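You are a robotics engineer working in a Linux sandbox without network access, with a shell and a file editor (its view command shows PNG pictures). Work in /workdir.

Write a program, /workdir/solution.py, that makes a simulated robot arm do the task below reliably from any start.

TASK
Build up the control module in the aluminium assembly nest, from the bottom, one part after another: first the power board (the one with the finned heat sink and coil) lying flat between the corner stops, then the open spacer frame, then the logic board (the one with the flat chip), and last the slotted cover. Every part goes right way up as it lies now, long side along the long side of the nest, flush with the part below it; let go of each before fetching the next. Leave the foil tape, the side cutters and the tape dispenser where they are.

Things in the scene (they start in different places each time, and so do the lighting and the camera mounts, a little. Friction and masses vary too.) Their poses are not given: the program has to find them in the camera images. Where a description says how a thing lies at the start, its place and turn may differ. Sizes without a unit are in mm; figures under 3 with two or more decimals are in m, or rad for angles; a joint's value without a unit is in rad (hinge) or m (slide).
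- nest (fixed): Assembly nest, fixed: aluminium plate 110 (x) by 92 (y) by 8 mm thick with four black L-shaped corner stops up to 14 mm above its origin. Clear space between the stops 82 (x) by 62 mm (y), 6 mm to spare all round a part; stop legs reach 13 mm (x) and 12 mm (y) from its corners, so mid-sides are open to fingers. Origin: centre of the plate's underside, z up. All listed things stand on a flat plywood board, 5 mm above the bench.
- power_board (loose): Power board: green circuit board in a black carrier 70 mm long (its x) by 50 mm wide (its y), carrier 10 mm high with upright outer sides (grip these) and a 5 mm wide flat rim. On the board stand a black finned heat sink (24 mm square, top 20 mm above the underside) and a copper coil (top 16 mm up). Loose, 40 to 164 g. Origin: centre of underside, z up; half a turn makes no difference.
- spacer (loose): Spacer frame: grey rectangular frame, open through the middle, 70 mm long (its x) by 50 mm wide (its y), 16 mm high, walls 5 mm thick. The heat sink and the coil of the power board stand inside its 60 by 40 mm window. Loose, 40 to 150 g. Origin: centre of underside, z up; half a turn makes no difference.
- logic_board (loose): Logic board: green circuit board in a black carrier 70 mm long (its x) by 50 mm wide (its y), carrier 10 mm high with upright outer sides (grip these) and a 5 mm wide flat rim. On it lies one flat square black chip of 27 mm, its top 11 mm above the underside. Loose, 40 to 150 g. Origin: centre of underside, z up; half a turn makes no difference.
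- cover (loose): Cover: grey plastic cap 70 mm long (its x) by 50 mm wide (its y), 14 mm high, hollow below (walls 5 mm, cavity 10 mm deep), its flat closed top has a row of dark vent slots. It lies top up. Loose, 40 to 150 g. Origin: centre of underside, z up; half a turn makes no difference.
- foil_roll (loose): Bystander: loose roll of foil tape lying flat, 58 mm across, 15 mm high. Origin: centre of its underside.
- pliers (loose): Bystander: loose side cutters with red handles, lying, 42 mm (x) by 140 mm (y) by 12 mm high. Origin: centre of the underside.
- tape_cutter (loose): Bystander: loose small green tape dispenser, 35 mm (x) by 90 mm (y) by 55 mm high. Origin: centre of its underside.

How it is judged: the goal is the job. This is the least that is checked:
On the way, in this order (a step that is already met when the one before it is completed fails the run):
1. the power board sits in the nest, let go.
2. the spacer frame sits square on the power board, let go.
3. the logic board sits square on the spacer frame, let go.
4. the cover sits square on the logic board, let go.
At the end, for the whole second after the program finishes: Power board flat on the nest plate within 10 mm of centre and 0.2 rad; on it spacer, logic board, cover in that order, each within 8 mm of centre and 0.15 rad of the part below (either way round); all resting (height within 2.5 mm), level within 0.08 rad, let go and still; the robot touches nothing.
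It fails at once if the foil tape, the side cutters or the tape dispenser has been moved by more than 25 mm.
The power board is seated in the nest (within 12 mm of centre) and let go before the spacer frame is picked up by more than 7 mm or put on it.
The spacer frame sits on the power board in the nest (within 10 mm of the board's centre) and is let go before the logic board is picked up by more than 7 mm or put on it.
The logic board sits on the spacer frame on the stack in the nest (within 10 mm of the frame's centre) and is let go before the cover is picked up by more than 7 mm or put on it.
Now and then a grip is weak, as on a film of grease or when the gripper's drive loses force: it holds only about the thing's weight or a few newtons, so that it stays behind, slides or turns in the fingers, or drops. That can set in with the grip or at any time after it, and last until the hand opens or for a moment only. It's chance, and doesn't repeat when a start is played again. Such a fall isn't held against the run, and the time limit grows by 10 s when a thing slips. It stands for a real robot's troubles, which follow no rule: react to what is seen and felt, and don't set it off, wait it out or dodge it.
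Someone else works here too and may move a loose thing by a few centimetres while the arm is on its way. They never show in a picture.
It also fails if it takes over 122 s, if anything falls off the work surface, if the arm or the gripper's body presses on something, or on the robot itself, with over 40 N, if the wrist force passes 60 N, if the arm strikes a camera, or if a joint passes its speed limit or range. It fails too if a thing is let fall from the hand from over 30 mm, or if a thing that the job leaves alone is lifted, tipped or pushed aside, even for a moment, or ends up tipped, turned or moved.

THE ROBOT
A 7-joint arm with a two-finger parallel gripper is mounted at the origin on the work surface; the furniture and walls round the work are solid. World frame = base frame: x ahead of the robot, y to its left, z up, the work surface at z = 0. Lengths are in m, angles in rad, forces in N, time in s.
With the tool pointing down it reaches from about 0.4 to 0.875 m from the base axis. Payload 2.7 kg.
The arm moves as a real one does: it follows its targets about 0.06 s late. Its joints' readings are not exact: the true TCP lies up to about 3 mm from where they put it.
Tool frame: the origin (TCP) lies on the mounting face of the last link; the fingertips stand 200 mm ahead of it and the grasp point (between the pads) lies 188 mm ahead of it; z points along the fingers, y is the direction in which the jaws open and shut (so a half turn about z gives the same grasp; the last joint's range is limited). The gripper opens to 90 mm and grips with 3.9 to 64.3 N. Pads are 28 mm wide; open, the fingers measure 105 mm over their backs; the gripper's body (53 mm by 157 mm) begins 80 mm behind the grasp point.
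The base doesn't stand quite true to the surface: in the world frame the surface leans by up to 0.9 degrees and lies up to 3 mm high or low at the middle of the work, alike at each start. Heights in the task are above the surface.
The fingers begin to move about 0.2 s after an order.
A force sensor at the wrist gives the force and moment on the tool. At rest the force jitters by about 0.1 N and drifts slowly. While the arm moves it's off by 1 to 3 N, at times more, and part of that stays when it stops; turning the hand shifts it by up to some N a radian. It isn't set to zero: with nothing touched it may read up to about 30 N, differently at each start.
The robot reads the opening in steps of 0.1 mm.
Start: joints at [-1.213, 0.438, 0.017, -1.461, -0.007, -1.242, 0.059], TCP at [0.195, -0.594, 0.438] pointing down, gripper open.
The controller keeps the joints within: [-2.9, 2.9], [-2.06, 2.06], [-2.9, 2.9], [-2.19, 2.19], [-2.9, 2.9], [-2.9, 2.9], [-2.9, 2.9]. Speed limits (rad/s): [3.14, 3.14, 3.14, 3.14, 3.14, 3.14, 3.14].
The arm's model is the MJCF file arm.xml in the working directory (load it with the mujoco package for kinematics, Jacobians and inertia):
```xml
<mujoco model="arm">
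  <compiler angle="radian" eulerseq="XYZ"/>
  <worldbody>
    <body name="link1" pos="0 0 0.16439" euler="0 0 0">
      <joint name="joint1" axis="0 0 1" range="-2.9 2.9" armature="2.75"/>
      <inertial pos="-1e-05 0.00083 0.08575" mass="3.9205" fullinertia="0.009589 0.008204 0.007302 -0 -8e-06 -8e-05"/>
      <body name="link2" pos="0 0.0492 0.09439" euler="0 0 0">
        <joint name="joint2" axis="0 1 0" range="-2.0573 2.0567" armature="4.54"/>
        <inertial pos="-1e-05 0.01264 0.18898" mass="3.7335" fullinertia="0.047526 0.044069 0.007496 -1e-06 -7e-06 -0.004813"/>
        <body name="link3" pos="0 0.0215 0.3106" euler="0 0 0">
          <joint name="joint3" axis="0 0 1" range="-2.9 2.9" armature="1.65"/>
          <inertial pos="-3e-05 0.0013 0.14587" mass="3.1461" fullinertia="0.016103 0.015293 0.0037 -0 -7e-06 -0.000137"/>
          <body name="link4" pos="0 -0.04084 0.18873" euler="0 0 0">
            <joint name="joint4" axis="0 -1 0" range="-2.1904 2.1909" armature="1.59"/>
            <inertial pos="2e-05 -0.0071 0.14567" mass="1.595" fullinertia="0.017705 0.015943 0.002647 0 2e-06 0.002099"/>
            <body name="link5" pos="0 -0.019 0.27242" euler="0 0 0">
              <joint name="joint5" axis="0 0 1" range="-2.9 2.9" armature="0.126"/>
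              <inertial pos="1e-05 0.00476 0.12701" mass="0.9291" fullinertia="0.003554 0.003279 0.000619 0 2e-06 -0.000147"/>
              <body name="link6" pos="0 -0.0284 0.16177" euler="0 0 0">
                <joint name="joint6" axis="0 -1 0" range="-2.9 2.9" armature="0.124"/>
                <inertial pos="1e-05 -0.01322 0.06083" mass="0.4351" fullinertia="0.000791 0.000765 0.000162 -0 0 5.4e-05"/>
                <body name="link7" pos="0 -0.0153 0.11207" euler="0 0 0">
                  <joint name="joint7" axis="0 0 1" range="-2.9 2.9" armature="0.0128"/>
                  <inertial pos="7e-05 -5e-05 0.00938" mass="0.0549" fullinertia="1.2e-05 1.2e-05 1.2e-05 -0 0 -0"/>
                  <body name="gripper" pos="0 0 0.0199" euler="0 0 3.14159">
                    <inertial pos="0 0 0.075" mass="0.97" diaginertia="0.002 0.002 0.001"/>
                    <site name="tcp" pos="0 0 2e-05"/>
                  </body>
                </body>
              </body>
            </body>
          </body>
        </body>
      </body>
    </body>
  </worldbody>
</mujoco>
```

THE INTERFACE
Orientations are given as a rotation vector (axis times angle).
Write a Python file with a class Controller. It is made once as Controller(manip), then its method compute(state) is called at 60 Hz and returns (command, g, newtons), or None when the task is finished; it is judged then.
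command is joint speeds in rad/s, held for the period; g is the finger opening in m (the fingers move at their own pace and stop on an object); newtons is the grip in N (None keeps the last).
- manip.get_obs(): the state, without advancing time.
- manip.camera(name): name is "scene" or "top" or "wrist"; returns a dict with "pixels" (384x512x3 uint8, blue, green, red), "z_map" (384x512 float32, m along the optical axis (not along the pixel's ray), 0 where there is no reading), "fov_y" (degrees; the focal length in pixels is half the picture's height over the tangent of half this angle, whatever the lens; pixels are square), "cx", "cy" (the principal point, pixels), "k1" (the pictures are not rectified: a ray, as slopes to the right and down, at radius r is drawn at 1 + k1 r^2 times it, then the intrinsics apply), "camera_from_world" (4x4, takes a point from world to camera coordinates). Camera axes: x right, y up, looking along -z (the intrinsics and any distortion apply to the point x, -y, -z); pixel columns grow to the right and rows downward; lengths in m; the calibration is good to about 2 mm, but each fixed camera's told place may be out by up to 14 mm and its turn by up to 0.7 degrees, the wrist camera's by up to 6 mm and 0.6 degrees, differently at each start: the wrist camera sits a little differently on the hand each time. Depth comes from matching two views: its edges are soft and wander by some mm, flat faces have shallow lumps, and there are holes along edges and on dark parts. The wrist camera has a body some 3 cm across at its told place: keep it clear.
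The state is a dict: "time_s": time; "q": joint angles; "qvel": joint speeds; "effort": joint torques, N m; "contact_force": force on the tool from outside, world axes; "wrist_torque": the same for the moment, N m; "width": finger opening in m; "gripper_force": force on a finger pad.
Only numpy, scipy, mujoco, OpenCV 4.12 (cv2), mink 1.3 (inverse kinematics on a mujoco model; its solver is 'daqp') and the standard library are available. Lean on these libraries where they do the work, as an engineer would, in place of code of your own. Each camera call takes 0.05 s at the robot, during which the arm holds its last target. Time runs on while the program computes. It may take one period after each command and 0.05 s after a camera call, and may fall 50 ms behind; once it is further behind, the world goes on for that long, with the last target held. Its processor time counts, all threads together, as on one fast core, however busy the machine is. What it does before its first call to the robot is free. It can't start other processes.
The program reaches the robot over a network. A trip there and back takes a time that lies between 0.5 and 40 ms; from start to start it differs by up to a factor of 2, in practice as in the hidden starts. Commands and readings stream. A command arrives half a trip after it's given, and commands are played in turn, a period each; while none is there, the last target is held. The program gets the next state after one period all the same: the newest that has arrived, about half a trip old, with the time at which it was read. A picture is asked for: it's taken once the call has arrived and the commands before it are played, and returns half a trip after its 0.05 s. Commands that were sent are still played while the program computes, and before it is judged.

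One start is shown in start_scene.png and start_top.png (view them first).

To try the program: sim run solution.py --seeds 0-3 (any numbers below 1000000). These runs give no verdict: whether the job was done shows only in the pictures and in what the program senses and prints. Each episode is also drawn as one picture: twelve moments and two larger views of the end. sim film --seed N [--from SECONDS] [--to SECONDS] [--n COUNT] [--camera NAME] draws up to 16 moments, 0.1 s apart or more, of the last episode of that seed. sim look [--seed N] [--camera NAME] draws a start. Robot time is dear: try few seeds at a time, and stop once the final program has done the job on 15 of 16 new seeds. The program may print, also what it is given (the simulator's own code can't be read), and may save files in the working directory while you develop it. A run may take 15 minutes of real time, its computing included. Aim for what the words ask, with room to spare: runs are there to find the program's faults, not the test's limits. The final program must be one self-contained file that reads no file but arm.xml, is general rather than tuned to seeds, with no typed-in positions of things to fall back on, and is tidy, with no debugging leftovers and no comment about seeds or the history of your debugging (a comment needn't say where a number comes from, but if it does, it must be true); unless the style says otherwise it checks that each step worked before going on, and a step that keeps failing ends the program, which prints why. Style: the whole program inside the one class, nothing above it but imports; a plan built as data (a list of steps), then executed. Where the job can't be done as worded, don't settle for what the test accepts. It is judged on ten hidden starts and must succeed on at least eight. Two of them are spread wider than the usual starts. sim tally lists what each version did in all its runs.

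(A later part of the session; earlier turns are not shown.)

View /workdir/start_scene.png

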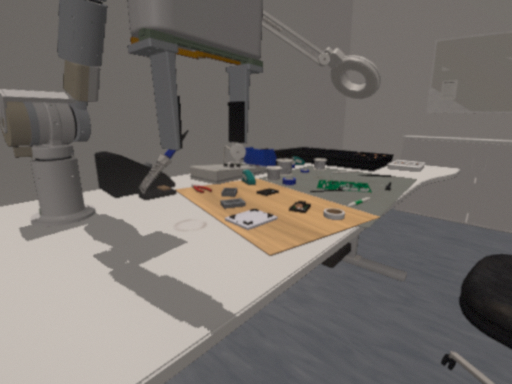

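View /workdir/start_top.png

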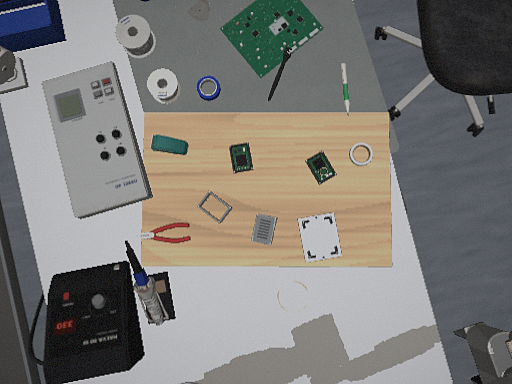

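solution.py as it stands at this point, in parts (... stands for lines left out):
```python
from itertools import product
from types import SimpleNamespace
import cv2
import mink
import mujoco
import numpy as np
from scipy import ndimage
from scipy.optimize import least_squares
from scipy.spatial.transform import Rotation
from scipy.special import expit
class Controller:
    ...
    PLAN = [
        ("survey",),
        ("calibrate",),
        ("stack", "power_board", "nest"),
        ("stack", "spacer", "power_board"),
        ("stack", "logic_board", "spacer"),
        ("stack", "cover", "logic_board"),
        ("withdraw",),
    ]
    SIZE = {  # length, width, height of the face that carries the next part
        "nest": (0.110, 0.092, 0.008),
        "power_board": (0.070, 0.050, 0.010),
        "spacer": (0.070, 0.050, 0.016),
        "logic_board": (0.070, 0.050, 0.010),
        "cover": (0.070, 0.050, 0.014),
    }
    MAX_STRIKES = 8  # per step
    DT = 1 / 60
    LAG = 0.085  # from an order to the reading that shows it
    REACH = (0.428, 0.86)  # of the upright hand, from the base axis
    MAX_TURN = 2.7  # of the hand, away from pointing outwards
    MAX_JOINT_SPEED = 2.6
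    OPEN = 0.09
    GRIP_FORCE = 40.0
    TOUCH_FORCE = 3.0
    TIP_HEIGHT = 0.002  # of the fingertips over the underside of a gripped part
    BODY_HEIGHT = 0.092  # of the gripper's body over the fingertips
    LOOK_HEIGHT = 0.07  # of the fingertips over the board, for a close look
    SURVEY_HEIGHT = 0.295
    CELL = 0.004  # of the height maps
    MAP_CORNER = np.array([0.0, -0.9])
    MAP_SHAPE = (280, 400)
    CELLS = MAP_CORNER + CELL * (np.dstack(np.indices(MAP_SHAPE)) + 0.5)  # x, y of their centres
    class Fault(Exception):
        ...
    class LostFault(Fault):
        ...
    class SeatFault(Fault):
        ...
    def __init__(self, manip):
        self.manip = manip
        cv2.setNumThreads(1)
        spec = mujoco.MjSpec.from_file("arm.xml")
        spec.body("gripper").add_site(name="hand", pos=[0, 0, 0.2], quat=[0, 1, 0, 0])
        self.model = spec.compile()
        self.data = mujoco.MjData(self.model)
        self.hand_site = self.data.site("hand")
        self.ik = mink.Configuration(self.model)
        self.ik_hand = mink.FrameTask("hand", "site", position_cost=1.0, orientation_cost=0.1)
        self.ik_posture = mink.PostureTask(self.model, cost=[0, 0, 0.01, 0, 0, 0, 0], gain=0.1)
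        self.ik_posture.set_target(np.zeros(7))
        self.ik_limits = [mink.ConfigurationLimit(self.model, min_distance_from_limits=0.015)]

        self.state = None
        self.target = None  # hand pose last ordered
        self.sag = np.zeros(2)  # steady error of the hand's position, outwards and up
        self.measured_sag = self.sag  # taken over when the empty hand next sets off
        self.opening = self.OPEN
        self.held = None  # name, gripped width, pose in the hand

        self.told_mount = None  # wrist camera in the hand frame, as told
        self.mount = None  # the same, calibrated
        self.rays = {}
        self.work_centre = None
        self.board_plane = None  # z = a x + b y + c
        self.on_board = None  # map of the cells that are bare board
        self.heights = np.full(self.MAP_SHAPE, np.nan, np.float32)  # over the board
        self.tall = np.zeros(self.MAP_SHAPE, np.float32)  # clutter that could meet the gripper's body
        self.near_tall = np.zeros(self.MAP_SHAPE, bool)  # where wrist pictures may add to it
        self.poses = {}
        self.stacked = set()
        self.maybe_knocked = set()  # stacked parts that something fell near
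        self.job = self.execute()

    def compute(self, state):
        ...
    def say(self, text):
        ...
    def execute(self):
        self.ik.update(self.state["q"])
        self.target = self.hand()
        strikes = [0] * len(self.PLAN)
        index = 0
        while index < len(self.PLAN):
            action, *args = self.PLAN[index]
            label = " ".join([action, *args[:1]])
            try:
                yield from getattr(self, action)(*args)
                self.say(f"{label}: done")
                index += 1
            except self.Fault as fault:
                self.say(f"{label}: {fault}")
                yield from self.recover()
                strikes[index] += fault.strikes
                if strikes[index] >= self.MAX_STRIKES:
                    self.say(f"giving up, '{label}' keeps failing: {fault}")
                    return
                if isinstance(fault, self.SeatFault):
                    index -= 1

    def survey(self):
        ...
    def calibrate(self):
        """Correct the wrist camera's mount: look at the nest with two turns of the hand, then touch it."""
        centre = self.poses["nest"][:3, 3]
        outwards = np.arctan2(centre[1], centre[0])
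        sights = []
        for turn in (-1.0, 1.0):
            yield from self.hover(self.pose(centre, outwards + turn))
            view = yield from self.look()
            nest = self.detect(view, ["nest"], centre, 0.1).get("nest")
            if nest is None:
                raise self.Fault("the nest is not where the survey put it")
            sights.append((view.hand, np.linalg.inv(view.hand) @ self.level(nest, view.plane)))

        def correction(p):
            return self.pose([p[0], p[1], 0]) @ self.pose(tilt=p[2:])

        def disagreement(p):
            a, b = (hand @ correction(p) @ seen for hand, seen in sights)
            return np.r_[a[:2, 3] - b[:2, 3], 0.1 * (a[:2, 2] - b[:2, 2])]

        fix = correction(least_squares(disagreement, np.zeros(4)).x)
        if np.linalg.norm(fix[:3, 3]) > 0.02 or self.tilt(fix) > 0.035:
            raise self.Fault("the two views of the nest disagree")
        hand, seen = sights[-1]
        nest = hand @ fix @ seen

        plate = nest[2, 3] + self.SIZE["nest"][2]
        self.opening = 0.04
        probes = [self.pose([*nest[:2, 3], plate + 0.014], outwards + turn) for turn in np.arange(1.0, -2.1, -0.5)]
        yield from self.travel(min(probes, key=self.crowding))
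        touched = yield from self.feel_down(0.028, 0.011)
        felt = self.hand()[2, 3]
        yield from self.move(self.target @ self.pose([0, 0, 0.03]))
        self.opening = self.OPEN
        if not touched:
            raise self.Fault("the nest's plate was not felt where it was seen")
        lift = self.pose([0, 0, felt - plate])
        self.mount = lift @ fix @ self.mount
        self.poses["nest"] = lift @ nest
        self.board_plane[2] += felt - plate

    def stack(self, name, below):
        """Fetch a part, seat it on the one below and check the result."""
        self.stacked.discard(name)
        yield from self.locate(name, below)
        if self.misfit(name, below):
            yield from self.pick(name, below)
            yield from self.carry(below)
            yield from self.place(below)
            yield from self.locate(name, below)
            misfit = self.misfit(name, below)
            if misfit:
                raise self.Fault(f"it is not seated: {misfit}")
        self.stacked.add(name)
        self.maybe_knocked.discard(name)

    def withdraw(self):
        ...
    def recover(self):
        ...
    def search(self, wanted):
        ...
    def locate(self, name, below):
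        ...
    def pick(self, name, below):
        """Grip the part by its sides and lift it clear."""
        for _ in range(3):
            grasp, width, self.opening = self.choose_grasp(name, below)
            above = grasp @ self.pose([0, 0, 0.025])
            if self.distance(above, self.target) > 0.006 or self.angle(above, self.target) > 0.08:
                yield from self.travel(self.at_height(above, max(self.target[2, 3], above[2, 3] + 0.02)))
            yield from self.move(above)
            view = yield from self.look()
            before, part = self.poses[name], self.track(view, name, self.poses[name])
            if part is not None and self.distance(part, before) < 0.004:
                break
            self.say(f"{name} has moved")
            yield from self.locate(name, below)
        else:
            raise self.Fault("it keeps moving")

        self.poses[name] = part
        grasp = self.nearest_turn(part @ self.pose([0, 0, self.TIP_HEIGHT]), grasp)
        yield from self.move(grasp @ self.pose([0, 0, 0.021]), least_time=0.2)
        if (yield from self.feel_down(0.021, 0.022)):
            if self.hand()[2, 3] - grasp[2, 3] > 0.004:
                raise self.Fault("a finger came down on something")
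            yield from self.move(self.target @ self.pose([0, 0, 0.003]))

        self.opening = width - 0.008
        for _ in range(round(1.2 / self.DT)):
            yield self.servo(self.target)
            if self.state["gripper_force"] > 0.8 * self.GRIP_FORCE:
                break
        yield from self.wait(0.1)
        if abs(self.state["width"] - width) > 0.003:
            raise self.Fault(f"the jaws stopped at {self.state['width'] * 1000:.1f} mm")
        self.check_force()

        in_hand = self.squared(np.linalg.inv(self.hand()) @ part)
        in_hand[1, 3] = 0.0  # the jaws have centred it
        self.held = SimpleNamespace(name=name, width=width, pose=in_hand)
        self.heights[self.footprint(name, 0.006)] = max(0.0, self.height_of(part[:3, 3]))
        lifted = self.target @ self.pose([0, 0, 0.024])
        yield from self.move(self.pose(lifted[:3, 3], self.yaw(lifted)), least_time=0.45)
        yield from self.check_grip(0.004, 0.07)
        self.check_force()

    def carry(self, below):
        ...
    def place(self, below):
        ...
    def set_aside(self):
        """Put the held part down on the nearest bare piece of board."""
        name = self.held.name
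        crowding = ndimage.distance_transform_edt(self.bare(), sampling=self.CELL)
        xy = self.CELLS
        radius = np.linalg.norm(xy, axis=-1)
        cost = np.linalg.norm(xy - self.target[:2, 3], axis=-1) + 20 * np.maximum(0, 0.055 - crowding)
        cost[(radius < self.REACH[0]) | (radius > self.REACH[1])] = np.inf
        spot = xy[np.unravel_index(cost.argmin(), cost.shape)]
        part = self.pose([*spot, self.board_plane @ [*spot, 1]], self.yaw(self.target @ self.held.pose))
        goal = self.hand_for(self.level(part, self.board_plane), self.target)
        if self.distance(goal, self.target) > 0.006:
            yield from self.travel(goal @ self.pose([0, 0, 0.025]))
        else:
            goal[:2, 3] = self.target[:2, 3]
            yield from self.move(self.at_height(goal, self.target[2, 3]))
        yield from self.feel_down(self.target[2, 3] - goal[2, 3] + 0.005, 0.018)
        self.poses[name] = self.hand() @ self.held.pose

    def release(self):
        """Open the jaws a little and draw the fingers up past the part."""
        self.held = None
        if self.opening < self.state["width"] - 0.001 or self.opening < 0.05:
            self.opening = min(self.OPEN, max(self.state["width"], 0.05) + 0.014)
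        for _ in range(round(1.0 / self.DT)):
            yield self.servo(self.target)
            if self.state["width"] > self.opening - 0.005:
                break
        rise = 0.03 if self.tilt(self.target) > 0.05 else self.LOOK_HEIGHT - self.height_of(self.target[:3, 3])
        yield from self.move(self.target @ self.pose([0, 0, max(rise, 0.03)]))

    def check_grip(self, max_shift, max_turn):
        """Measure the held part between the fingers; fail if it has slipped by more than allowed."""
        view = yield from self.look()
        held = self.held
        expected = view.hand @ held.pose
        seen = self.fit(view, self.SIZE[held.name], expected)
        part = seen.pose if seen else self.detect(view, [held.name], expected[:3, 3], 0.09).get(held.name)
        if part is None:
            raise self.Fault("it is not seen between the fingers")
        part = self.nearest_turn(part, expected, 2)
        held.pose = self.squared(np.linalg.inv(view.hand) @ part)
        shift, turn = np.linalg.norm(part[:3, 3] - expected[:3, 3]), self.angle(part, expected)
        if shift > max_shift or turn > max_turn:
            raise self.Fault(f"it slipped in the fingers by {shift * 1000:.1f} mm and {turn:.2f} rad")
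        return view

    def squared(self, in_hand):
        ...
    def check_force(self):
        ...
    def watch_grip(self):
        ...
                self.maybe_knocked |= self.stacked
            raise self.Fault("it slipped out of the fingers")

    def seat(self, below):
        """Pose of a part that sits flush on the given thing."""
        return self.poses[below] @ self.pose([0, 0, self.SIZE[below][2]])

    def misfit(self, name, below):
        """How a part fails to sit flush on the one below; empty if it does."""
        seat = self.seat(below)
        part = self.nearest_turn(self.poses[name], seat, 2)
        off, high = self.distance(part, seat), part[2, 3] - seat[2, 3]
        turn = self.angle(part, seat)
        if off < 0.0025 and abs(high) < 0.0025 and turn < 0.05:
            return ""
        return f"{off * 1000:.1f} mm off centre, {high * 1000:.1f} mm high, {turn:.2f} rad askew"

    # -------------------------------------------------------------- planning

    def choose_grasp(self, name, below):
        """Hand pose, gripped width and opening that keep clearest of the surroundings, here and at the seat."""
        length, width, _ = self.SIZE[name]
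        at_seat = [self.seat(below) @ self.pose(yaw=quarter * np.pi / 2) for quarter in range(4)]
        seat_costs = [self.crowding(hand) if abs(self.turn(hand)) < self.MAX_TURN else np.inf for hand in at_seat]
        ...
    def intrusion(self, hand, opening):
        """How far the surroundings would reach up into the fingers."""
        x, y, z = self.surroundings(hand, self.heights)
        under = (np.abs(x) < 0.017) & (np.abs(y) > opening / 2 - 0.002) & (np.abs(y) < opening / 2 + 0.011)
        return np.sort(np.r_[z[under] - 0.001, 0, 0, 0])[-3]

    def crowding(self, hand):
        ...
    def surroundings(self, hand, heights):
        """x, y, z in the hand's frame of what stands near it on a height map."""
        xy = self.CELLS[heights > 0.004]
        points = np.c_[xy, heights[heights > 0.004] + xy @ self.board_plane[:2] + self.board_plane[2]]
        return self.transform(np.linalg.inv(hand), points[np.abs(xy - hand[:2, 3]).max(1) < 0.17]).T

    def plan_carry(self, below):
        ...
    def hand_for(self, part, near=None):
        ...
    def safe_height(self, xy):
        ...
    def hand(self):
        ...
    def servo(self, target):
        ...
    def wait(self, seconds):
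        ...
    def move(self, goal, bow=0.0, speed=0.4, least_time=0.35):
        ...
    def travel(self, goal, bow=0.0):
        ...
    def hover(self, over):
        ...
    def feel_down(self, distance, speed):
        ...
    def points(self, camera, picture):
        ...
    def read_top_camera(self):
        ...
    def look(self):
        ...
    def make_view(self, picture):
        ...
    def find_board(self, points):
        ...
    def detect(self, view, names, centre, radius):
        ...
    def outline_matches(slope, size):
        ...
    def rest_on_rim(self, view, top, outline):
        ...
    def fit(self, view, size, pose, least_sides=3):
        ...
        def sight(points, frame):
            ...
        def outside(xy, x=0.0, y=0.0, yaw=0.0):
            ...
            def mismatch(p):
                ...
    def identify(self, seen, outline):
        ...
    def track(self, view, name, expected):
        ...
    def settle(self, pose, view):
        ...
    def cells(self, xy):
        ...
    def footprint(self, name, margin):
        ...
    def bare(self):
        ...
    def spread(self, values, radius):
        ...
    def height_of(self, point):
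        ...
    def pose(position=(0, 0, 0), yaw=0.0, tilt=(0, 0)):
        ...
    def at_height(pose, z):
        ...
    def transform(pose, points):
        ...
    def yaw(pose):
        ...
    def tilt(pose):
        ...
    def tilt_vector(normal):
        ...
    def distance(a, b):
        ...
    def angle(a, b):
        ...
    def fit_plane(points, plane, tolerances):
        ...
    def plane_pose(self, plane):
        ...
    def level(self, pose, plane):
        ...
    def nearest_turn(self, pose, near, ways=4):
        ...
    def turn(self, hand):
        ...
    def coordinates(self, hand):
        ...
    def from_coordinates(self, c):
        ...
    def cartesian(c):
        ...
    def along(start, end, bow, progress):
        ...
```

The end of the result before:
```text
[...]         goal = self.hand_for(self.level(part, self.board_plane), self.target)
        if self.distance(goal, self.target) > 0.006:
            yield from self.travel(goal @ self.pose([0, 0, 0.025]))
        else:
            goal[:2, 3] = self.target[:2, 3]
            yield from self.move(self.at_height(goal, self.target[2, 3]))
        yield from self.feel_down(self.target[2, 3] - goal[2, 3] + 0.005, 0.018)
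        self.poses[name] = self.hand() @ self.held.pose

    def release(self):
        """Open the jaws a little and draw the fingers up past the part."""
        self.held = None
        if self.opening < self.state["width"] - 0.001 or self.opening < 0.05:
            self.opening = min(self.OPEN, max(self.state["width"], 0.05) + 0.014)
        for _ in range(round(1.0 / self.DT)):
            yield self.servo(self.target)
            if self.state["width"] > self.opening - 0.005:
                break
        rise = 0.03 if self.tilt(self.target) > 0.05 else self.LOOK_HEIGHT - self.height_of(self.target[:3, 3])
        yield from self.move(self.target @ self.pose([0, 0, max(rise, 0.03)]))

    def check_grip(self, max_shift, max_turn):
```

```bash
cd /workdir; python - <<'E'
s=open('solution.py').read()
def rep(a,b,n=1):
    global s
    assert s.count(a)==n,(a,s.count(a))
    s=s.replace(a,b)
def between(a,b,new):
    global s
    i=s.index(a); j=s.index(b,i); s=s[:i]+new+s[j:]
between('    def release','    def check_grip','''    def release(self):
        """Open the jaws, unless they are open, and draw the fingers up past the part."""
        if self.held:
            self.opening = min(self.OPEN, self.held.width + 0.026)
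        elif self.opening < self.state["width"] + 0.003 and self.gripping:
            self.opening = min(self.OPEN, self.gripping + 0.016)
        self.held = None
        for _ in range(round(1.0 / self.DT)):
            yield self.servo(self.target)
            if self.state["width"] > self.opening - 0.003:
                break
        rise = 0.03 if self.tilt(self.target) > 0.05 else self.LOOK_HEIGHT - self.height_of(self.target[:3, 3])
        yield from self.move(self.target @ self.pose([0, 0, max(rise, 0.03)]), least_time=0.8)

''')
rep('''        """Open the jaws, unless they are open, and draw the fingers up past the part."""
        if self.held:
            self.opening = min(self.OPEN, self.held.width + 0.026)
        elif self.opening < self.state["width"] + 0.003 and self.gripping:
            self.opening = min(self.OPEN, self.gripping + 0.016)
        self.held = None
''','''        """Open the jaws as wide as they were before the grip and draw the fingers up past the part."""
        self.opening = min(self.OPEN, self.held.width + 0.026) if self.held else self.approach_opening
        self.held = None
''')
rep('"""Open the jaws as wide as they were before the grip and draw','"""Open the jaws and draw')
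rep('''        self.opening = self.OPEN
        self.held = None  #''','''        self.opening = self.OPEN
        self.approach_opening = self.OPEN  # with which the fingers last came down
        self.held = None  #''')
rep('''            grasp, width, self.opening = self.choose_grasp(name, below)
''','''            grasp, width, self.approach_opening = self.choose_grasp(name, below)
            self.opening = self.approach_opening
''')
rep('''        """How far the surroundings would reach up into the fingers."""
        x, y, z = self.surroundings(hand, self.heights)
        under = (np.abs(x) < 0.017) & (np.abs(y) > opening / 2 - 0.002) & (np.abs(y) < opening / 2 + 0.011)
        return np.sort(np.r_[z[under] - 0.001, 0, 0, 0])[-3]
''','''        """How far the things on the board would reach up into the fingers or the gripper's body."""
        x, y, z = self.surroundings(hand, np.where(self.near_tall, 0, self.heights))
        fingers = (np.abs(x) < 0.017) & (np.abs(y) > opening / 2 - 0.002) & (np.abs(y) < opening / 2 + 0.011)
        body = (np.abs(x) < 0.035) & (np.abs(y) < 0.087)
        depths = np.r_[z[fingers] - 0.001, z[body] + 0.005 - self.BODY_HEIGHT, 0, 0, 0]
        return np.sort(depths)[-3]  # a stray cell or two doesn't count
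''')
rep("np.where(self.near_tall, 0, self.heights)","np.where(self.heights < 0.08, self.heights, 0)")
rep('["nest"], centre, 0.1)','["nest"], centre, 0.12)')
between('''        if self.misfit(name, below):''','''        self.stacked.add(name)''','''        seated, how = self.seating(name, below)
        if not seated:
            yield from self.pick(name, below)
            yield from self.carry(below)
            yield from self.place(below)
            yield from self.locate(name, below)
            seated, how = self.seating(name, below)
        if not seated:
            raise self.Fault(f"it is not seated: {how}")
        self.say(f"{name} sits on the {below}: {how}")
''')
between('    def misfit','    # -------------------------------------------------------------- planning','''    def seating(self, name, below):
        """Whether a part sits flush on the one below, and its offsets in words."""
        seat = self.seat(below)
        part = self.nearest_turn(self.poses[name], seat, 2)
        off, high, turn = self.distance(part, seat), part[2, 3] - seat[2, 3], self.angle(part, seat)
        return (off < 0.0025 and abs(high) < 0.0025 and turn < 0.05,
                f"{off * 1000:.1f} mm off centre, {high * 1000:+.1f} mm in height, {turn:.3f} rad askew")

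''')
rep("crowding = ndimage","room = ndimage");rep("0.055 - crowding","0.055 - room")
rep('''        xy = self.CELLS
        radius = np.linalg.norm(xy, axis=-1)
        cost = np.linalg.norm(xy - self.target''','''        radius = np.linalg.norm(self.CELLS, axis=-1)
        cost = np.linalg.norm(self.CELLS - self.target''')
rep("spot = xy[np","spot = self.CELLS[np")
rep("self.say(f\"{label}: done\")","self.say(f\"{label}: done\")")
open('solution.py','w').write(s)
E
cat solution.py; awk 'length>120' solution.py
```

```text
from itertools import product
from types import SimpleNamespace

import cv2
import mink
import mujoco
import numpy as np
from scipy import ndimage
from scipy.optimize import least_squares
from scipy.spatial.transform import Rotation
from scipy.special import expit


class Controller:
    """Builds the control module in the nest, guided by wrist depth and touch.

    Poses are 4x4 matrices in the world frame, lengths in m. A thing's frame is at
    the centre of its underside. The hand's frame is between the fingertips, with
    z up along the fingers and the jaws along y. Steps and motions are generators
    that yield one joint-speed command per control period.
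    """

    PLAN = [
        ("survey",),
        ("calibrate",),
        ("stack", "power_board", "nest"),
        ("stack", "spacer", "power_board"),
        ("stack", "logic_board", "spacer"),
        ("stack", "cover", "logic_board"),
        ("withdraw",),
    ]
    SIZE = {  # length, width, height of the face that carries the next part
        "nest": (0.110, 0.092, 0.008),
        "power_board": (0.070, 0.050, 0.010),
        "spacer": (0.070, 0.050, 0.016),
        "logic_board": (0.070, 0.050, 0.010),
        "cover": (0.070, 0.050, 0.014),
    }
    MAX_STRIKES = 8  # per step

    DT = 1 / 60
    LAG = 0.085  # from an order to the reading that shows it
    REACH = (0.428, 0.86)  # of the upright hand, from the base axis
    MAX_TURN = 2.7  # of the hand, away from pointing outwards
    MAX_JOINT_SPEED = 2.6
    OPEN = 0.09
    GRIP_FORCE = 40.0
    TOUCH_FORCE = 3.0
    TIP_HEIGHT = 0.002  # of the fingertips over the underside of a gripped part
    BODY_HEIGHT = 0.092  # of the gripper's body over the fingertips
    LOOK_HEIGHT = 0.07  # of the fingertips over the board, for a close look
    SURVEY_HEIGHT = 0.295

    CELL = 0.004  # of the height maps
    MAP_CORNER = np.array([0.0, -0.9])
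    MAP_SHAPE = (280, 400)
    CELLS = MAP_CORNER + CELL * (np.dstack(np.indices(MAP_SHAPE)) + 0.5)  # x, y of their centres

    class Fault(Exception):
        """A check failed; the step can be tried again."""
        strikes = 1

    class LostFault(Fault):
        """A whole search came to nothing; more than one repeat would be pointless."""
        strikes = 4

    class SeatFault(Fault):
        """The part below is out of place; its step has to be done again."""

    def __init__(self, manip):
        self.manip = manip
        cv2.setNumThreads(1)
        spec = mujoco.MjSpec.from_file("arm.xml")
        spec.body("gripper").add_site(name="hand", pos=[0, 0, 0.2], quat=[0, 1, 0, 0])
        self.model = spec.compile()
        self.data = mujoco.MjData(self.model)
        self.hand_site = self.data.site("hand")
        self.ik = mink.Configuration(self.model)
        self.ik_hand = mink.FrameTask("hand", "site", position_cost=1.0, orientation_cost=0.1)
        self.ik_posture = mink.PostureTask(self.model, cost=[0, 0, 0.01, 0, 0, 0, 0], gain=0.1)
        self.ik_posture.set_target(np.zeros(7))
        self.ik_limits = [mink.ConfigurationLimit(self.model, min_distance_from_limits=0.015)]

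        self.state = None
        self.target = None  # hand pose last ordered
        self.sag = np.zeros(2)  # steady error of the hand's position, outwards and up
        self.measured_sag = self.sag  # taken over when the empty hand next sets off
        self.opening = self.OPEN
        self.approach_opening = self.OPEN  # with which the fingers last came down
        self.held = None  # name, gripped width, pose in the hand

        self.told_mount = None  # wrist camera in the hand frame, as told
        self.mount = None  # the same, calibrated
        self.rays = {}
        self.work_centre = None
        self.board_plane = None  # z = a x + b y + c
        self.on_board = None  # map of the cells that are bare board
        self.heights = np.full(self.MAP_SHAPE, np.nan, np.float32)  # over the board
        self.tall = np.zeros(self.MAP_SHAPE, np.float32)  # clutter that could meet the gripper's body
        self.near_tall = np.zeros(self.MAP_SHAPE, bool)  # where wrist pictures may add to it
        self.poses = {}
        self.stacked = set()
        self.maybe_knocked = set()  # stacked parts that something fell near
        self.job = self.execute()

    def compute(self, state):
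        self.state = state
        speeds = next(self.job, None)
        return None if speeds is None else (speeds, self.opening, self.GRIP_FORCE)

    def say(self, text):
        print(f"[{self.state['time_s']:5.1f} s] {text}")

    # ------------------------------------------------------------------ plan

    def execute(self):
        self.ik.update(self.state["q"])
        self.target = self.hand()
        strikes = [0] * len(self.PLAN)
        index = 0
        while index < len(self.PLAN):
            action, *args = self.PLAN[index]
            label = " ".join([action, *args[:1]])
            try:
                yield from getattr(self, action)(*args)
                self.say(f"{label}: done")
                index += 1
            except self.Fault as fault:
                self.say(f"{label}: {fault}")
                yield from self.recover()
                strikes[index] += fault.strikes
                if strikes[index] >= self.MAX_STRIKES:
                    self.say(f"giving up, '{label}' keeps failing: {fault}")
                    return
                if isinstance(fault, self.SeatFault):
                    index -= 1

    def survey(self):
        """Map the work area and find every thing in it."""
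        if self.work_centre is None:
            self.read_top_camera()
        yield from self.search(set(self.SIZE))

    def calibrate(self):
        """Correct the wrist camera's mount: look at the nest with two turns of the hand, then touch it."""
        centre = self.poses["nest"][:3, 3]
        outwards = np.arctan2(centre[1], centre[0])
        sights = []
        for turn in (-1.0, 1.0):
            yield from self.hover(self.pose(centre, outwards + turn))
            view = yield from self.look()
            nest = self.detect(view, ["nest"], centre, 0.12).get("nest")
            if nest is None:
                raise self.Fault("the nest is not where the survey put it")
            sights.append((view.hand, np.linalg.inv(view.hand) @ self.level(nest, view.plane)))

        def correction(p):
            return self.pose([p[0], p[1], 0]) @ self.pose(tilt=p[2:])

        def disagreement(p):
            a, b = (hand @ correction(p) @ seen for hand, seen in sights)
            return np.r_[a[:2, 3] - b[:2, 3], 0.1 * (a[:2, 2] - b[:2, 2])]

        fix = correction(least_squares(disagreement, np.zeros(4)).x)
        if np.linalg.norm(fix[:3, 3]) > 0.02 or self.tilt(fix) > 0.035:
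            raise self.Fault("the two views of the nest disagree")
        hand, seen = sights[-1]
        nest = hand @ fix @ seen

        plate = nest[2, 3] + self.SIZE["nest"][2]
        self.opening = 0.04
        probes = [self.pose([*nest[:2, 3], plate + 0.014], outwards + turn) for turn in np.arange(1.0, -2.1, -0.5)]
        yield from self.travel(min(probes, key=self.crowding))
        touched = yield from self.feel_down(0.028, 0.011)
        felt = self.hand()[2, 3]
        yield from self.move(self.target @ self.pose([0, 0, 0.03]))
        self.opening = self.OPEN
        if not touched:
            raise self.Fault("the nest's plate was not felt where it was seen")
        lift = self.pose([0, 0, felt - plate])
        self.mount = lift @ fix @ self.mount
        self.poses["nest"] = lift @ nest
        self.board_plane[2] += felt - plate

    def stack(self, name, below):
        """Fetch a part, seat it on the one below and check the result."""
        self.stacked.discard(name)
        yield from self.locate(name, below)
        seated, how = self.seating(name, below)
        if not seated:
            yield from self.pick(name, below)
            yield from self.carry(below)
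            yield from self.place(below)
            yield from self.locate(name, below)
            seated, how = self.seating(name, below)
        if not seated:
            raise self.Fault(f"it is not seated: {how}")
        self.say(f"{name} sits on the {below}: {how}")
        self.stacked.add(name)
        self.maybe_knocked.discard(name)

    def withdraw(self):
        yield from self.move(self.target @ self.pose([0, 0, 0.03]))
        yield from self.wait(0.2)

    def recover(self):
        """Put down whatever is held and get the empty hand clear."""
        if self.held:
            try:
                yield from self.set_aside()
            except self.Fault as fault:
                self.say(f"setting it down: {fault}")
        yield from self.release()

    # ---------------------------------------------------------------- skills

    def search(self, wanted):
        """Look down on the work area from several places until the wanted things are seen."""
        missing = set(wanted)
        if self.target[2, 3] < 0.2:
            yield from self.move(self.at_height(self.target, 0.2))
        for dx, dy, dz in [(-0.05, 0, 0), (0.04, 0, -0.04), (-0.1, -0.13, -0.06), (-0.1, 0.08, -0.04)]:
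            x, y = self.work_centre + [dx, dy]
            yield from self.move(self.pose([x, y, self.SURVEY_HEIGHT + dz]), speed=0.5)
            view = yield from self.look()
            found = self.detect(view, wanted | (set(self.SIZE) - self.stacked - {"nest"}), self.work_centre, 0.36)
            self.poses.update(found)
            missing -= set(found)
            if not missing:
                return
        raise self.LostFault(f"cannot find {', '.join(sorted(missing))} lying right way up")

    def locate(self, name, below):
        """Measure a part from close above, following it if it has been moved."""
        searched = False
        for _ in range(4):
            expected = self.poses[name]
            if self.distance(expected, self.target) < 0.02:
                yield from self.hover(self.pose(expected[:3, 3], self.yaw(self.target)))
            else:
                yield from self.hover(self.choose_grasp(name, below)[0])
            view = yield from self.look()
            part = self.track(view, name, expected)
            if part is None:
                part = self.detect(view, [name], expected[:3, 3], 0.18).get(name)
            if part is not None:
                self.poses[name] = part
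                if self.distance(part, view.hand) < 0.025:
                    return
            elif searched:
                break
            else:
                searched = True
                yield from self.search({name})
        raise self.Fault("it cannot be made out from close by")

    def pick(self, name, below):
        """Grip the part by its sides and lift it clear."""
        for _ in range(3):
            grasp, width, self.approach_opening = self.choose_grasp(name, below)
            self.opening = self.approach_opening
            above = grasp @ self.pose([0, 0, 0.025])
            if self.distance(above, self.target) > 0.006 or self.angle(above, self.target) > 0.08:
                yield from self.travel(self.at_height(above, max(self.target[2, 3], above[2, 3] + 0.02)))
            yield from self.move(above)
            view = yield from self.look()
            before, part = self.poses[name], self.track(view, name, self.poses[name])
            if part is not None and self.distance(part, before) < 0.004:
                break
            self.say(f"{name} has moved")
            yield from self.locate(name, below)
        else:
            raise self.Fault("it keeps moving")

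        self.poses[name] = part
        grasp = self.nearest_turn(part @ self.pose([0, 0, self.TIP_HEIGHT]), grasp)
        yield from self.move(grasp @ self.pose([0, 0, 0.021]), least_time=0.2)
        if (yield from self.feel_down(0.021, 0.022)):
            if self.hand()[2, 3] - grasp[2, 3] > 0.004:
                raise self.Fault("a finger came down on something")
            yield from self.move(self.target @ self.pose([0, 0, 0.003]))

        self.opening = width - 0.008
        for _ in range(round(1.2 / self.DT)):
            yield self.servo(self.target)
            if self.state["gripper_force"] > 0.8 * self.GRIP_FORCE:
                break
        yield from self.wait(0.1)
        if abs(self.state["width"] - width) > 0.003:
            raise self.Fault(f"the jaws stopped at {self.state['width'] * 1000:.1f} mm")
        self.check_force()

        in_hand = self.squared(np.linalg.inv(self.hand()) @ part)
        in_hand[1, 3] = 0.0  # the jaws have centred it
        self.held = SimpleNamespace(name=name, width=width, pose=in_hand)
        self.heights[self.footprint(name, 0.006)] = max(0.0, self.height_of(part[:3, 3]))
        lifted = self.target @ self.pose([0, 0, 0.024])
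        yield from self.move(self.pose(lifted[:3, 3], self.yaw(lifted)), least_time=0.45)
        yield from self.check_grip(0.004, 0.07)
        self.check_force()

    def carry(self, below):
        """Bring the held part to just over its seat, checking the seat on the way."""
        standoff, bow, over_seat = self.plan_carry(below)
        yield from self.travel(standoff, bow)
        view = yield from self.check_grip(0.003, 0.06)
        self.check_force()
        if below != "nest":
            seat = self.fit(view, self.SIZE[below], self.poses[below], least_sides=2)
            tolerance = 0.0018 if below in self.maybe_knocked else 0.0035
            if (seat is None or np.linalg.norm((seat.pose - self.poses[below])[:3, 3]) > tolerance
                    or self.angle(seat.pose, self.poses[below]) > 0.07):
                raise self.SeatFault(f"the {below} is no longer where it was put")
        yield from self.travel(over_seat)

    def place(self, below):
        """Lower the held part until it is felt to rest on its seat, and let go."""
        yield from self.check_grip(0.008, 0.08)
        seat = self.seat(below)
        goal = self.hand_for(seat, self.target)
        yield from self.move(goal @ self.pose([0, 0, 0.006]))
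        touched = yield from self.feel_down(0.010, 0.008)
        gap = self.hand()[2, 3] - goal[2, 3]
        if touched and gap > 0.003:
            raise self.Fault(f"it met something {gap * 1000:.1f} mm over its seat")
        self.poses[self.held.name] = seat
        yield from self.release()

    def set_aside(self):
        """Put the held part down on the nearest bare piece of board."""
        name = self.held.name
        room = ndimage.distance_transform_edt(self.bare(), sampling=self.CELL)
        radius = np.linalg.norm(self.CELLS, axis=-1)
        cost = np.linalg.norm(self.CELLS - self.target[:2, 3], axis=-1) + 20 * np.maximum(0, 0.055 - room)
        cost[(radius < self.REACH[0]) | (radius > self.REACH[1])] = np.inf
        spot = self.CELLS[np.unravel_index(cost.argmin(), cost.shape)]
        part = self.pose([*spot, self.board_plane @ [*spot, 1]], self.yaw(self.target @ self.held.pose))
< truncated lines 338-636 >
...d()) @ told
        hand = told @ np.linalg.inv(self.told_mount)
        points, valid = self.points("wrist", picture)
        local = self.transform(self.mount, points)
        x, y, z = np.abs(local[..., 0]), np.abs(local[..., 1]), local[..., 2]
        inner = self.state["width"] / 2 + (0.001 if self.held else -0.008)
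        fingers = (x < 0.022) & (y > inner) & (y < inner + 0.03) & (z > -0.008)
        body = (x < 0.06) & (y < 0.1) & (z > 0.04)
        fringe = np.ones((7, 7) if self.held else (13, 13), np.uint8)
        own = cv2.dilate((valid & (fingers | body)).astype(np.uint8), fringe)
        points = self.transform(hand, local[valid & (own == 0)])
        view = SimpleNamespace(hand=hand, eye=(hand @ self.mount)[:3, 3], points=points,
                               plane=self.find_board(points[::7]))
        if not self.held:
            heights = points[:, 2] - points[:, :2] @ view.plane[:2] - view.plane[2]
            fresh = np.full(self.MAP_SHAPE, -np.inf, np.float32)
            np.maximum.at(fresh, self.cells(points[:, :2]), heights.astype(np.float32))
            seen = np.isfinite(fresh)
            self.heights[seen] = fresh[seen]
            sharper = self.near_tall & (fresh > 0.09)
            self.tall[sharper] = np.maximum(self.tall, fresh)[sharper]
        return view

    def find_board(self, points):
        """The board's plane as this picture shows it. The first picture also fixes the board's extent."""
        if self.on_board is None:
            middle = points[np.abs(points[:, :2] - self.work_centre).max(1) < 0.14]
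            start = np.array([0, 0, np.percentile(middle[:, 2], 35)])
            self.board_plane = self.fit_plane(middle, start, (0.006, 0.004, 0.002, 0.0015))
            flat = np.abs(points[:, 2] - points[:, :2] @ self.board_plane[:2] - self.board_plane[2]) < 0.0015
            share = np.zeros((2, *self.MAP_SHAPE))
            np.add.at(share[0], self.cells(points[flat, :2]), 1)
            np.add.at(share[1], self.cells(points[:, :2]), 1)
            share = ndimage.uniform_filter(share, (1, 7, 7))
            self.on_board = share[0] > 0.75 * share[1] + 1e-6
        points = points[self.on_board[self.cells(points[:, :2])]]
        if len(points) < 200:
            return self.board_plane.copy()
        offset = np.median(points[:, 2] - points[:, :2] @ self.board_plane[:2])
        return self.fit_plane(points, np.r_[self.board_plane[:2], offset], (0.004, 0.002, 0.0012))

    def detect(self, view, names, centre, radius):
        """Find the named things round a place by their outlines, and tell them apart by their relief."""
        step = 0.002
        corner, side = centre[:2] - radius, round(2 * radius / step)
        index = ((view.points[:, :2] - corner) / step).astype(int)
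        inside = ((index > 0) & (index < side)).all(1)
        points, index = view.points[inside], tuple(index[inside].T)
        relief = np.full((side, side), -np.inf, np.float32)
        np.maximum.at(relief, index, (points[:, 2] - points[:, :2] @ view.plane[:2] - view.plane[2]).astype(np.float32))
        gaps, nearest = ndimage.distance_transform_edt(np.isinf(relief), return_indices=True)
        relief = cv2.GaussianBlur(np.clip(relief[tuple(nearest)], 0, 0.08), (3, 3), 0.6)
        slope = np.dstack(np.gradient(relief, step))
        slope *= (gaps < 6)[..., None] / np.maximum(np.linalg.norm(slope, axis=-1, keepdims=True), 0.9)

        found = {}
        for outline in {self.SIZE[name][:2] for name in names}:
            fits = []
            for x, y, yaw in self.outline_matches(slope, np.array(outline) / step):
                top = self.pose([*(corner + step * (np.array([x, y]) + 0.5)), 0], yaw)
                fits.append(self.fit(view, (*outline, 0), self.rest_on_rim(view, top, outline)))
            taken = []
            for seen in sorted(filter(None, fits), key=lambda seen: -seen.quality):
                name = self.identify(seen, outline)
                if name is None or seen.quality < 2.45 or any(self.distance(seen.pose, p) < 0.04 for p in taken):
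                    continue
                pose = seen.pose @ self.pose([0, 0, -self.SIZE[name][2]])
                if pose[2, 3] > view.plane @ [*pose[:2, 3], 1] - 0.004:
                    taken.append(pose)
                    if name in names:
                        found.setdefault(name, self.settle(pose, view))
        return found

    @staticmethod
    def outline_matches(slope, size):
        """Cells and turns at which the relief rises inwards all round a rectangle, best first."""
        reach = int(np.hypot(*size) / 2) + 3
        grid = np.dstack(np.mgrid[-reach:reach + 1, -reach:reach + 1])
        yaws = np.radians(np.arange(0, 180, 6))
        scores = []
        for yaw in yaws:
            turned = grid @ [[np.cos(yaw), -np.sin(yaw)], [np.sin(yaw), np.cos(yaw)]]
            block = expit(-2 * (np.abs(turned) - size / 2).max(-1))
            template = np.dstack(np.gradient(block)).astype(np.float32) / float(2 * size.sum())
            scores.append(cv2.matchTemplate(slope.astype(np.float32), template, cv2.TM_CCORR))
        best, turn = np.max(scores, 0), np.argmax(scores, 0)
        peaks = np.argwhere((best == ndimage.maximum_filter(best, 9)) & (best > 0.35))
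        peaks = sorted(peaks, key=lambda peak: -best[tuple(peak)])[:10]
        return [(x + reach, y + reach, yaws[turn[x, y]]) for x, y in peaks]

    def rest_on_rim(self, view, top, outline):
        """Lift and tilt an outline drawn on the map so that it lies on the rim found there."""
        near = view.points[np.abs(view.points[:, :2] - top[:2, 3]).max(1) < 0.08]
        points = self.transform(np.linalg.inv(top), near)
        outside = (np.abs(points[:, :2]) - np.array(outline) / 2).max(1)
        rim = points[(outside < -0.0015) & (outside > -0.005)]
        if len(rim) < 30:
            return top
        trios = rim[np.random.default_rng(0).integers(len(rim), size=(60, 3))]
        planes = (np.linalg.pinv(np.dstack([trios[..., :2], np.ones((60, 3))])) @ trios[..., 2:])[..., 0]
        support = (np.abs(rim[:, :2] @ planes[:, :2].T + planes[:, 2] - rim[:, 2:]) < 0.0015).sum(0)
        return top @ self.plane_pose(self.fit_plane(rim, planes[support.argmax()], (0.002,)))

    def fit(self, view, size, pose, least_sides=3):
        """Refine the pose of a box from the plane of its rim and its outline; None if it isn't there."""
        half, cut = np.array(size[:2]) / 2, 0.004
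        top = pose @ self.pose([0, 0, size[2]])

        def sight(points, frame):
            """Points in the frame, and where their rays cross the top face and a level just below it."""
            points, eye = (self.transform(np.linalg.inv(frame), p) for p in (points, view.eye))
            slopes = (points[:, :2] - eye[:2]) / (points[:, 2:] - eye[2])
            return points, eye[:2] - slopes * eye[2], eye[:2] - slopes * (eye[2] + cut)

        def outside(xy, x=0.0, y=0.0, yaw=0.0):
            dx, dy, cos, sin = xy[:, 0] - x, xy[:, 1] - y, np.cos(yaw), np.sin(yaw)
            return np.maximum(np.abs(cos * dx + sin * dy) - half[0], np.abs(cos * dy - sin * dx) - half[1])

        world = view.points[np.linalg.norm(view.points[:, :2] - top[:2, 3], axis=1) < 0.13]
        world = world[outside(sight(world, top)[1]) < 0.016]
        for softness, tolerance in ((0.0015, 0.006), (0.0008, 0.003), (0.0005, 0.002)):
            points, upper, lower = sight(world, top)
            rim = points[(np.abs(outside(upper) + 0.0027) < 0.0012) & (np.abs(points[:, 2]) < tolerance)]
            if len(rim) < 30:
                return None
            top = top @ self.plane_pose(self.fit_plane(rim, np.zeros(3), (tolerance, 0.002, 0.0012)))

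            points, upper, lower = sight(world, top)
            edge = np.minimum(outside(upper), outside(lower))
            band = (outside(upper) > -0.004) & (edge < 0.003 + 4 * softness) & (points[:, 2] < cut)
            upper, lower, solid = upper[band], lower[band], np.clip(points[band, 2] / cut + 1.5, 0, 1)

            def mismatch(p):
                edge = np.minimum(outside(upper, *p[:3]), outside(lower, *p[:3]))
                return np.r_[expit((p[3] - edge) / softness) - solid, p[3] / 0.0005]

            x, y, yaw, _ = least_squares(mismatch, np.zeros(4), x_scale=[1, 1, 30, 1], max_nfev=12).x
            top = top @ self.pose([x, y, 0], yaw)

        points, upper, lower = sight(world, top)
        edge = np.minimum(outside(upper), outside(lower))
        unhidden = points[:, 2] < cut
        rim = unhidden & (np.abs(outside(upper) + 0.0027) < 0.0012)
        beyond = unhidden & (np.abs(edge - 0.003) < 0.001)
        side = 2 * (np.abs(upper) - half).argmax(1)
        side += upper[np.arange(len(side)), side // 2] > 0
        agreement = [min(np.mean(np.abs(points[rim & (side == s), 2]) < 0.003),
                         np.mean(points[beyond & (side == s), 2] < -0.003))
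                     for s in range(4) if min(np.sum(rim & (side == s)), np.sum(beyond & (side == s))) > 12]
        if len(agreement) < least_sides or np.mean(agreement) < 0.7 or min(agreement) < 0.35:
            return None
        return SimpleNamespace(pose=top @ self.pose([0, 0, -size[2]]), quality=np.sum(agreement),
                               relief=points[outside(upper) < -0.008, 2])

    def identify(self, seen, outline):
        """Name a fitted thing by the heights inside its rim."""
        if len(seen.relief) < 100:
            return None
        deep, sunk, flat, raised = np.histogram(seen.relief, [-1, -0.008, -0.0017, 0.0035, 1])[0] / len(seen.relief)
        if outline == self.SIZE["nest"][:2]:
            return "nest" if deep < 0.1 else None
        if deep > 0.45 and flat + raised < 0.15:
            return "spacer"
        if 0.12 < raised < 0.8:
            return "power_board"
        if flat > 0.88 and sunk < 0.08:
            return "cover"
        if flat > 0.15 and sunk > 0.1 and deep < 0.1:
            return "logic_board"
        return None

    def track(self, view, name, expected):
        """Pose of a part that is still about where expected, else None."""
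        seen = self.fit(view, self.SIZE[name], expected)
        if seen is None or self.identify(seen, self.SIZE[name][:2]) != name:
            return None
        return self.settle(seen.pose, view)

    def settle(self, pose, view):
        """A thing that lies nearly level takes the board's slope, which is measured better than its own."""
        level = self.level(pose, view.plane)
        if self.angle(level, pose) > 0.04:
            return pose
        ground = view.plane @ [*pose[:2, 3], 1]
        return self.at_height(level, ground) if pose[2, 3] < ground + 0.002 else level

    # ------------------------------------------------------------------ maps

    def cells(self, xy):
        index = ((xy - self.MAP_CORNER) / self.CELL).astype(int)
        return tuple(np.clip(index, 0, np.array(self.MAP_SHAPE) - 1).T)

    def footprint(self, name, margin):
        pose = self.poses[name]
        local = (self.CELLS - pose[:2, 3]) @ pose[:2, :2]
        return (np.abs(local) < np.array(self.SIZE[name][:2]) / 2 + margin).all(-1)

    def bare(self):
        """Cells at the level of the board."""
        return ndimage.binary_closing(np.abs(self.heights - 0.0005) < 0.0035)

    def spread(self, values, radius):
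        size = 2 * round(radius / self.CELL) + 1
        return cv2.dilate(values, cv2.getStructuringElement(cv2.MORPH_ELLIPSE, (size, size)))

    def height_of(self, point):
        return point[2] - self.board_plane @ [point[0], point[1], 1]

    # -------------------------------------------------------------- geometry

    @staticmethod
    def pose(position=(0, 0, 0), yaw=0.0, tilt=(0, 0)):
        """Pose from a position, a turn about z and then a tilt (a horizontal rotation vector)."""
        matrix = np.eye(4)
        matrix[:3, :3] = (Rotation.from_rotvec([*tilt, 0]) * Rotation.from_rotvec([0, 0, yaw])).as_matrix()
        matrix[:3, 3] = position
        return matrix

    @staticmethod
    def at_height(pose, z):
        moved = pose.copy()
        moved[2, 3] = z
        return moved

    @staticmethod
    def transform(pose, points):
        return cv2.transform(points.reshape(-1, 1, 3), pose[:3]).reshape(points.shape) if points.size else points

    @staticmethod
    def yaw(pose):
        return np.arctan2(pose[1, 0] - pose[0, 1], pose[0, 0] + pose[1, 1])

    @staticmethod
    def tilt(pose):
        return np.arccos(min(1.0, pose[2, 2]))

    @staticmethod
    def tilt_vector(normal):
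        lean = np.hypot(*normal[:2])
        return np.array([-normal[1], normal[0]]) * np.arctan2(lean, normal[2]) / max(lean, 1e-12)

    @staticmethod
    def distance(a, b):
        """Horizontal distance between two poses."""
        return np.linalg.norm(a[:2, 3] - b[:2, 3])

    @staticmethod
    def angle(a, b):
        return Rotation.from_matrix(a[:3, :3].T @ b[:3, :3]).magnitude()

    @staticmethod
    def fit_plane(points, plane, tolerances):
        """Least-squares plane z = a x + b y + c through the points within ever tighter tolerances."""
        rows = np.c_[points[:, :2], np.ones(len(points))]
        for tolerance in tolerances:
            close = np.abs(rows @ plane - points[:, 2]) < tolerance
            if close.sum() > 10:
                plane = np.linalg.lstsq(rows[close], points[close, 2], rcond=None)[0]
        return plane

    def plane_pose(self, plane):
        return self.pose([0, 0, plane[2]], tilt=self.tilt_vector([-plane[0], -plane[1], 1]))

    def level(self, pose, plane):
        """The pose laid parallel to a plane."""
        return self.pose(pose[:3, 3], self.yaw(pose), self.tilt_vector([-plane[0], -plane[1], 1]))

    def nearest_turn(self, pose, near, ways=4):
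        """Of a pose's quarter or half turns about its own z, the one closest to another pose."""
        turns = (pose @ self.pose(yaw=2 * np.pi * k / ways) for k in range(ways))
        return min(turns, key=lambda turned: self.angle(turned, near))

    def turn(self, hand):
        """The hand's yaw away from pointing outwards; the last joint follows it."""
        return (self.yaw(hand) - np.arctan2(hand[1, 3], hand[0, 3]) + np.pi) % (2 * np.pi) - np.pi

    def coordinates(self, hand):
        """Radius, bearing, height, turn and tilt: the coordinates in which moves are interpolated."""
        x, y, z = hand[:3, 3]
        return np.r_[np.hypot(x, y), np.arctan2(y, x), z, self.turn(hand), self.tilt_vector(hand[:3, 2])]

    def from_coordinates(self, c):
        return self.pose([*self.cartesian(c), c[2]], c[1] + c[3], c[4:])

    @staticmethod
    def cartesian(c):
        return np.stack([c[..., 0] * np.cos(c[..., 1]), c[..., 0] * np.sin(c[..., 1])], axis=-1)

    @staticmethod
    def along(start, end, bow, progress):
        return start + (end - start) * progress + 4 * bow * progress * (1 - progress)
```

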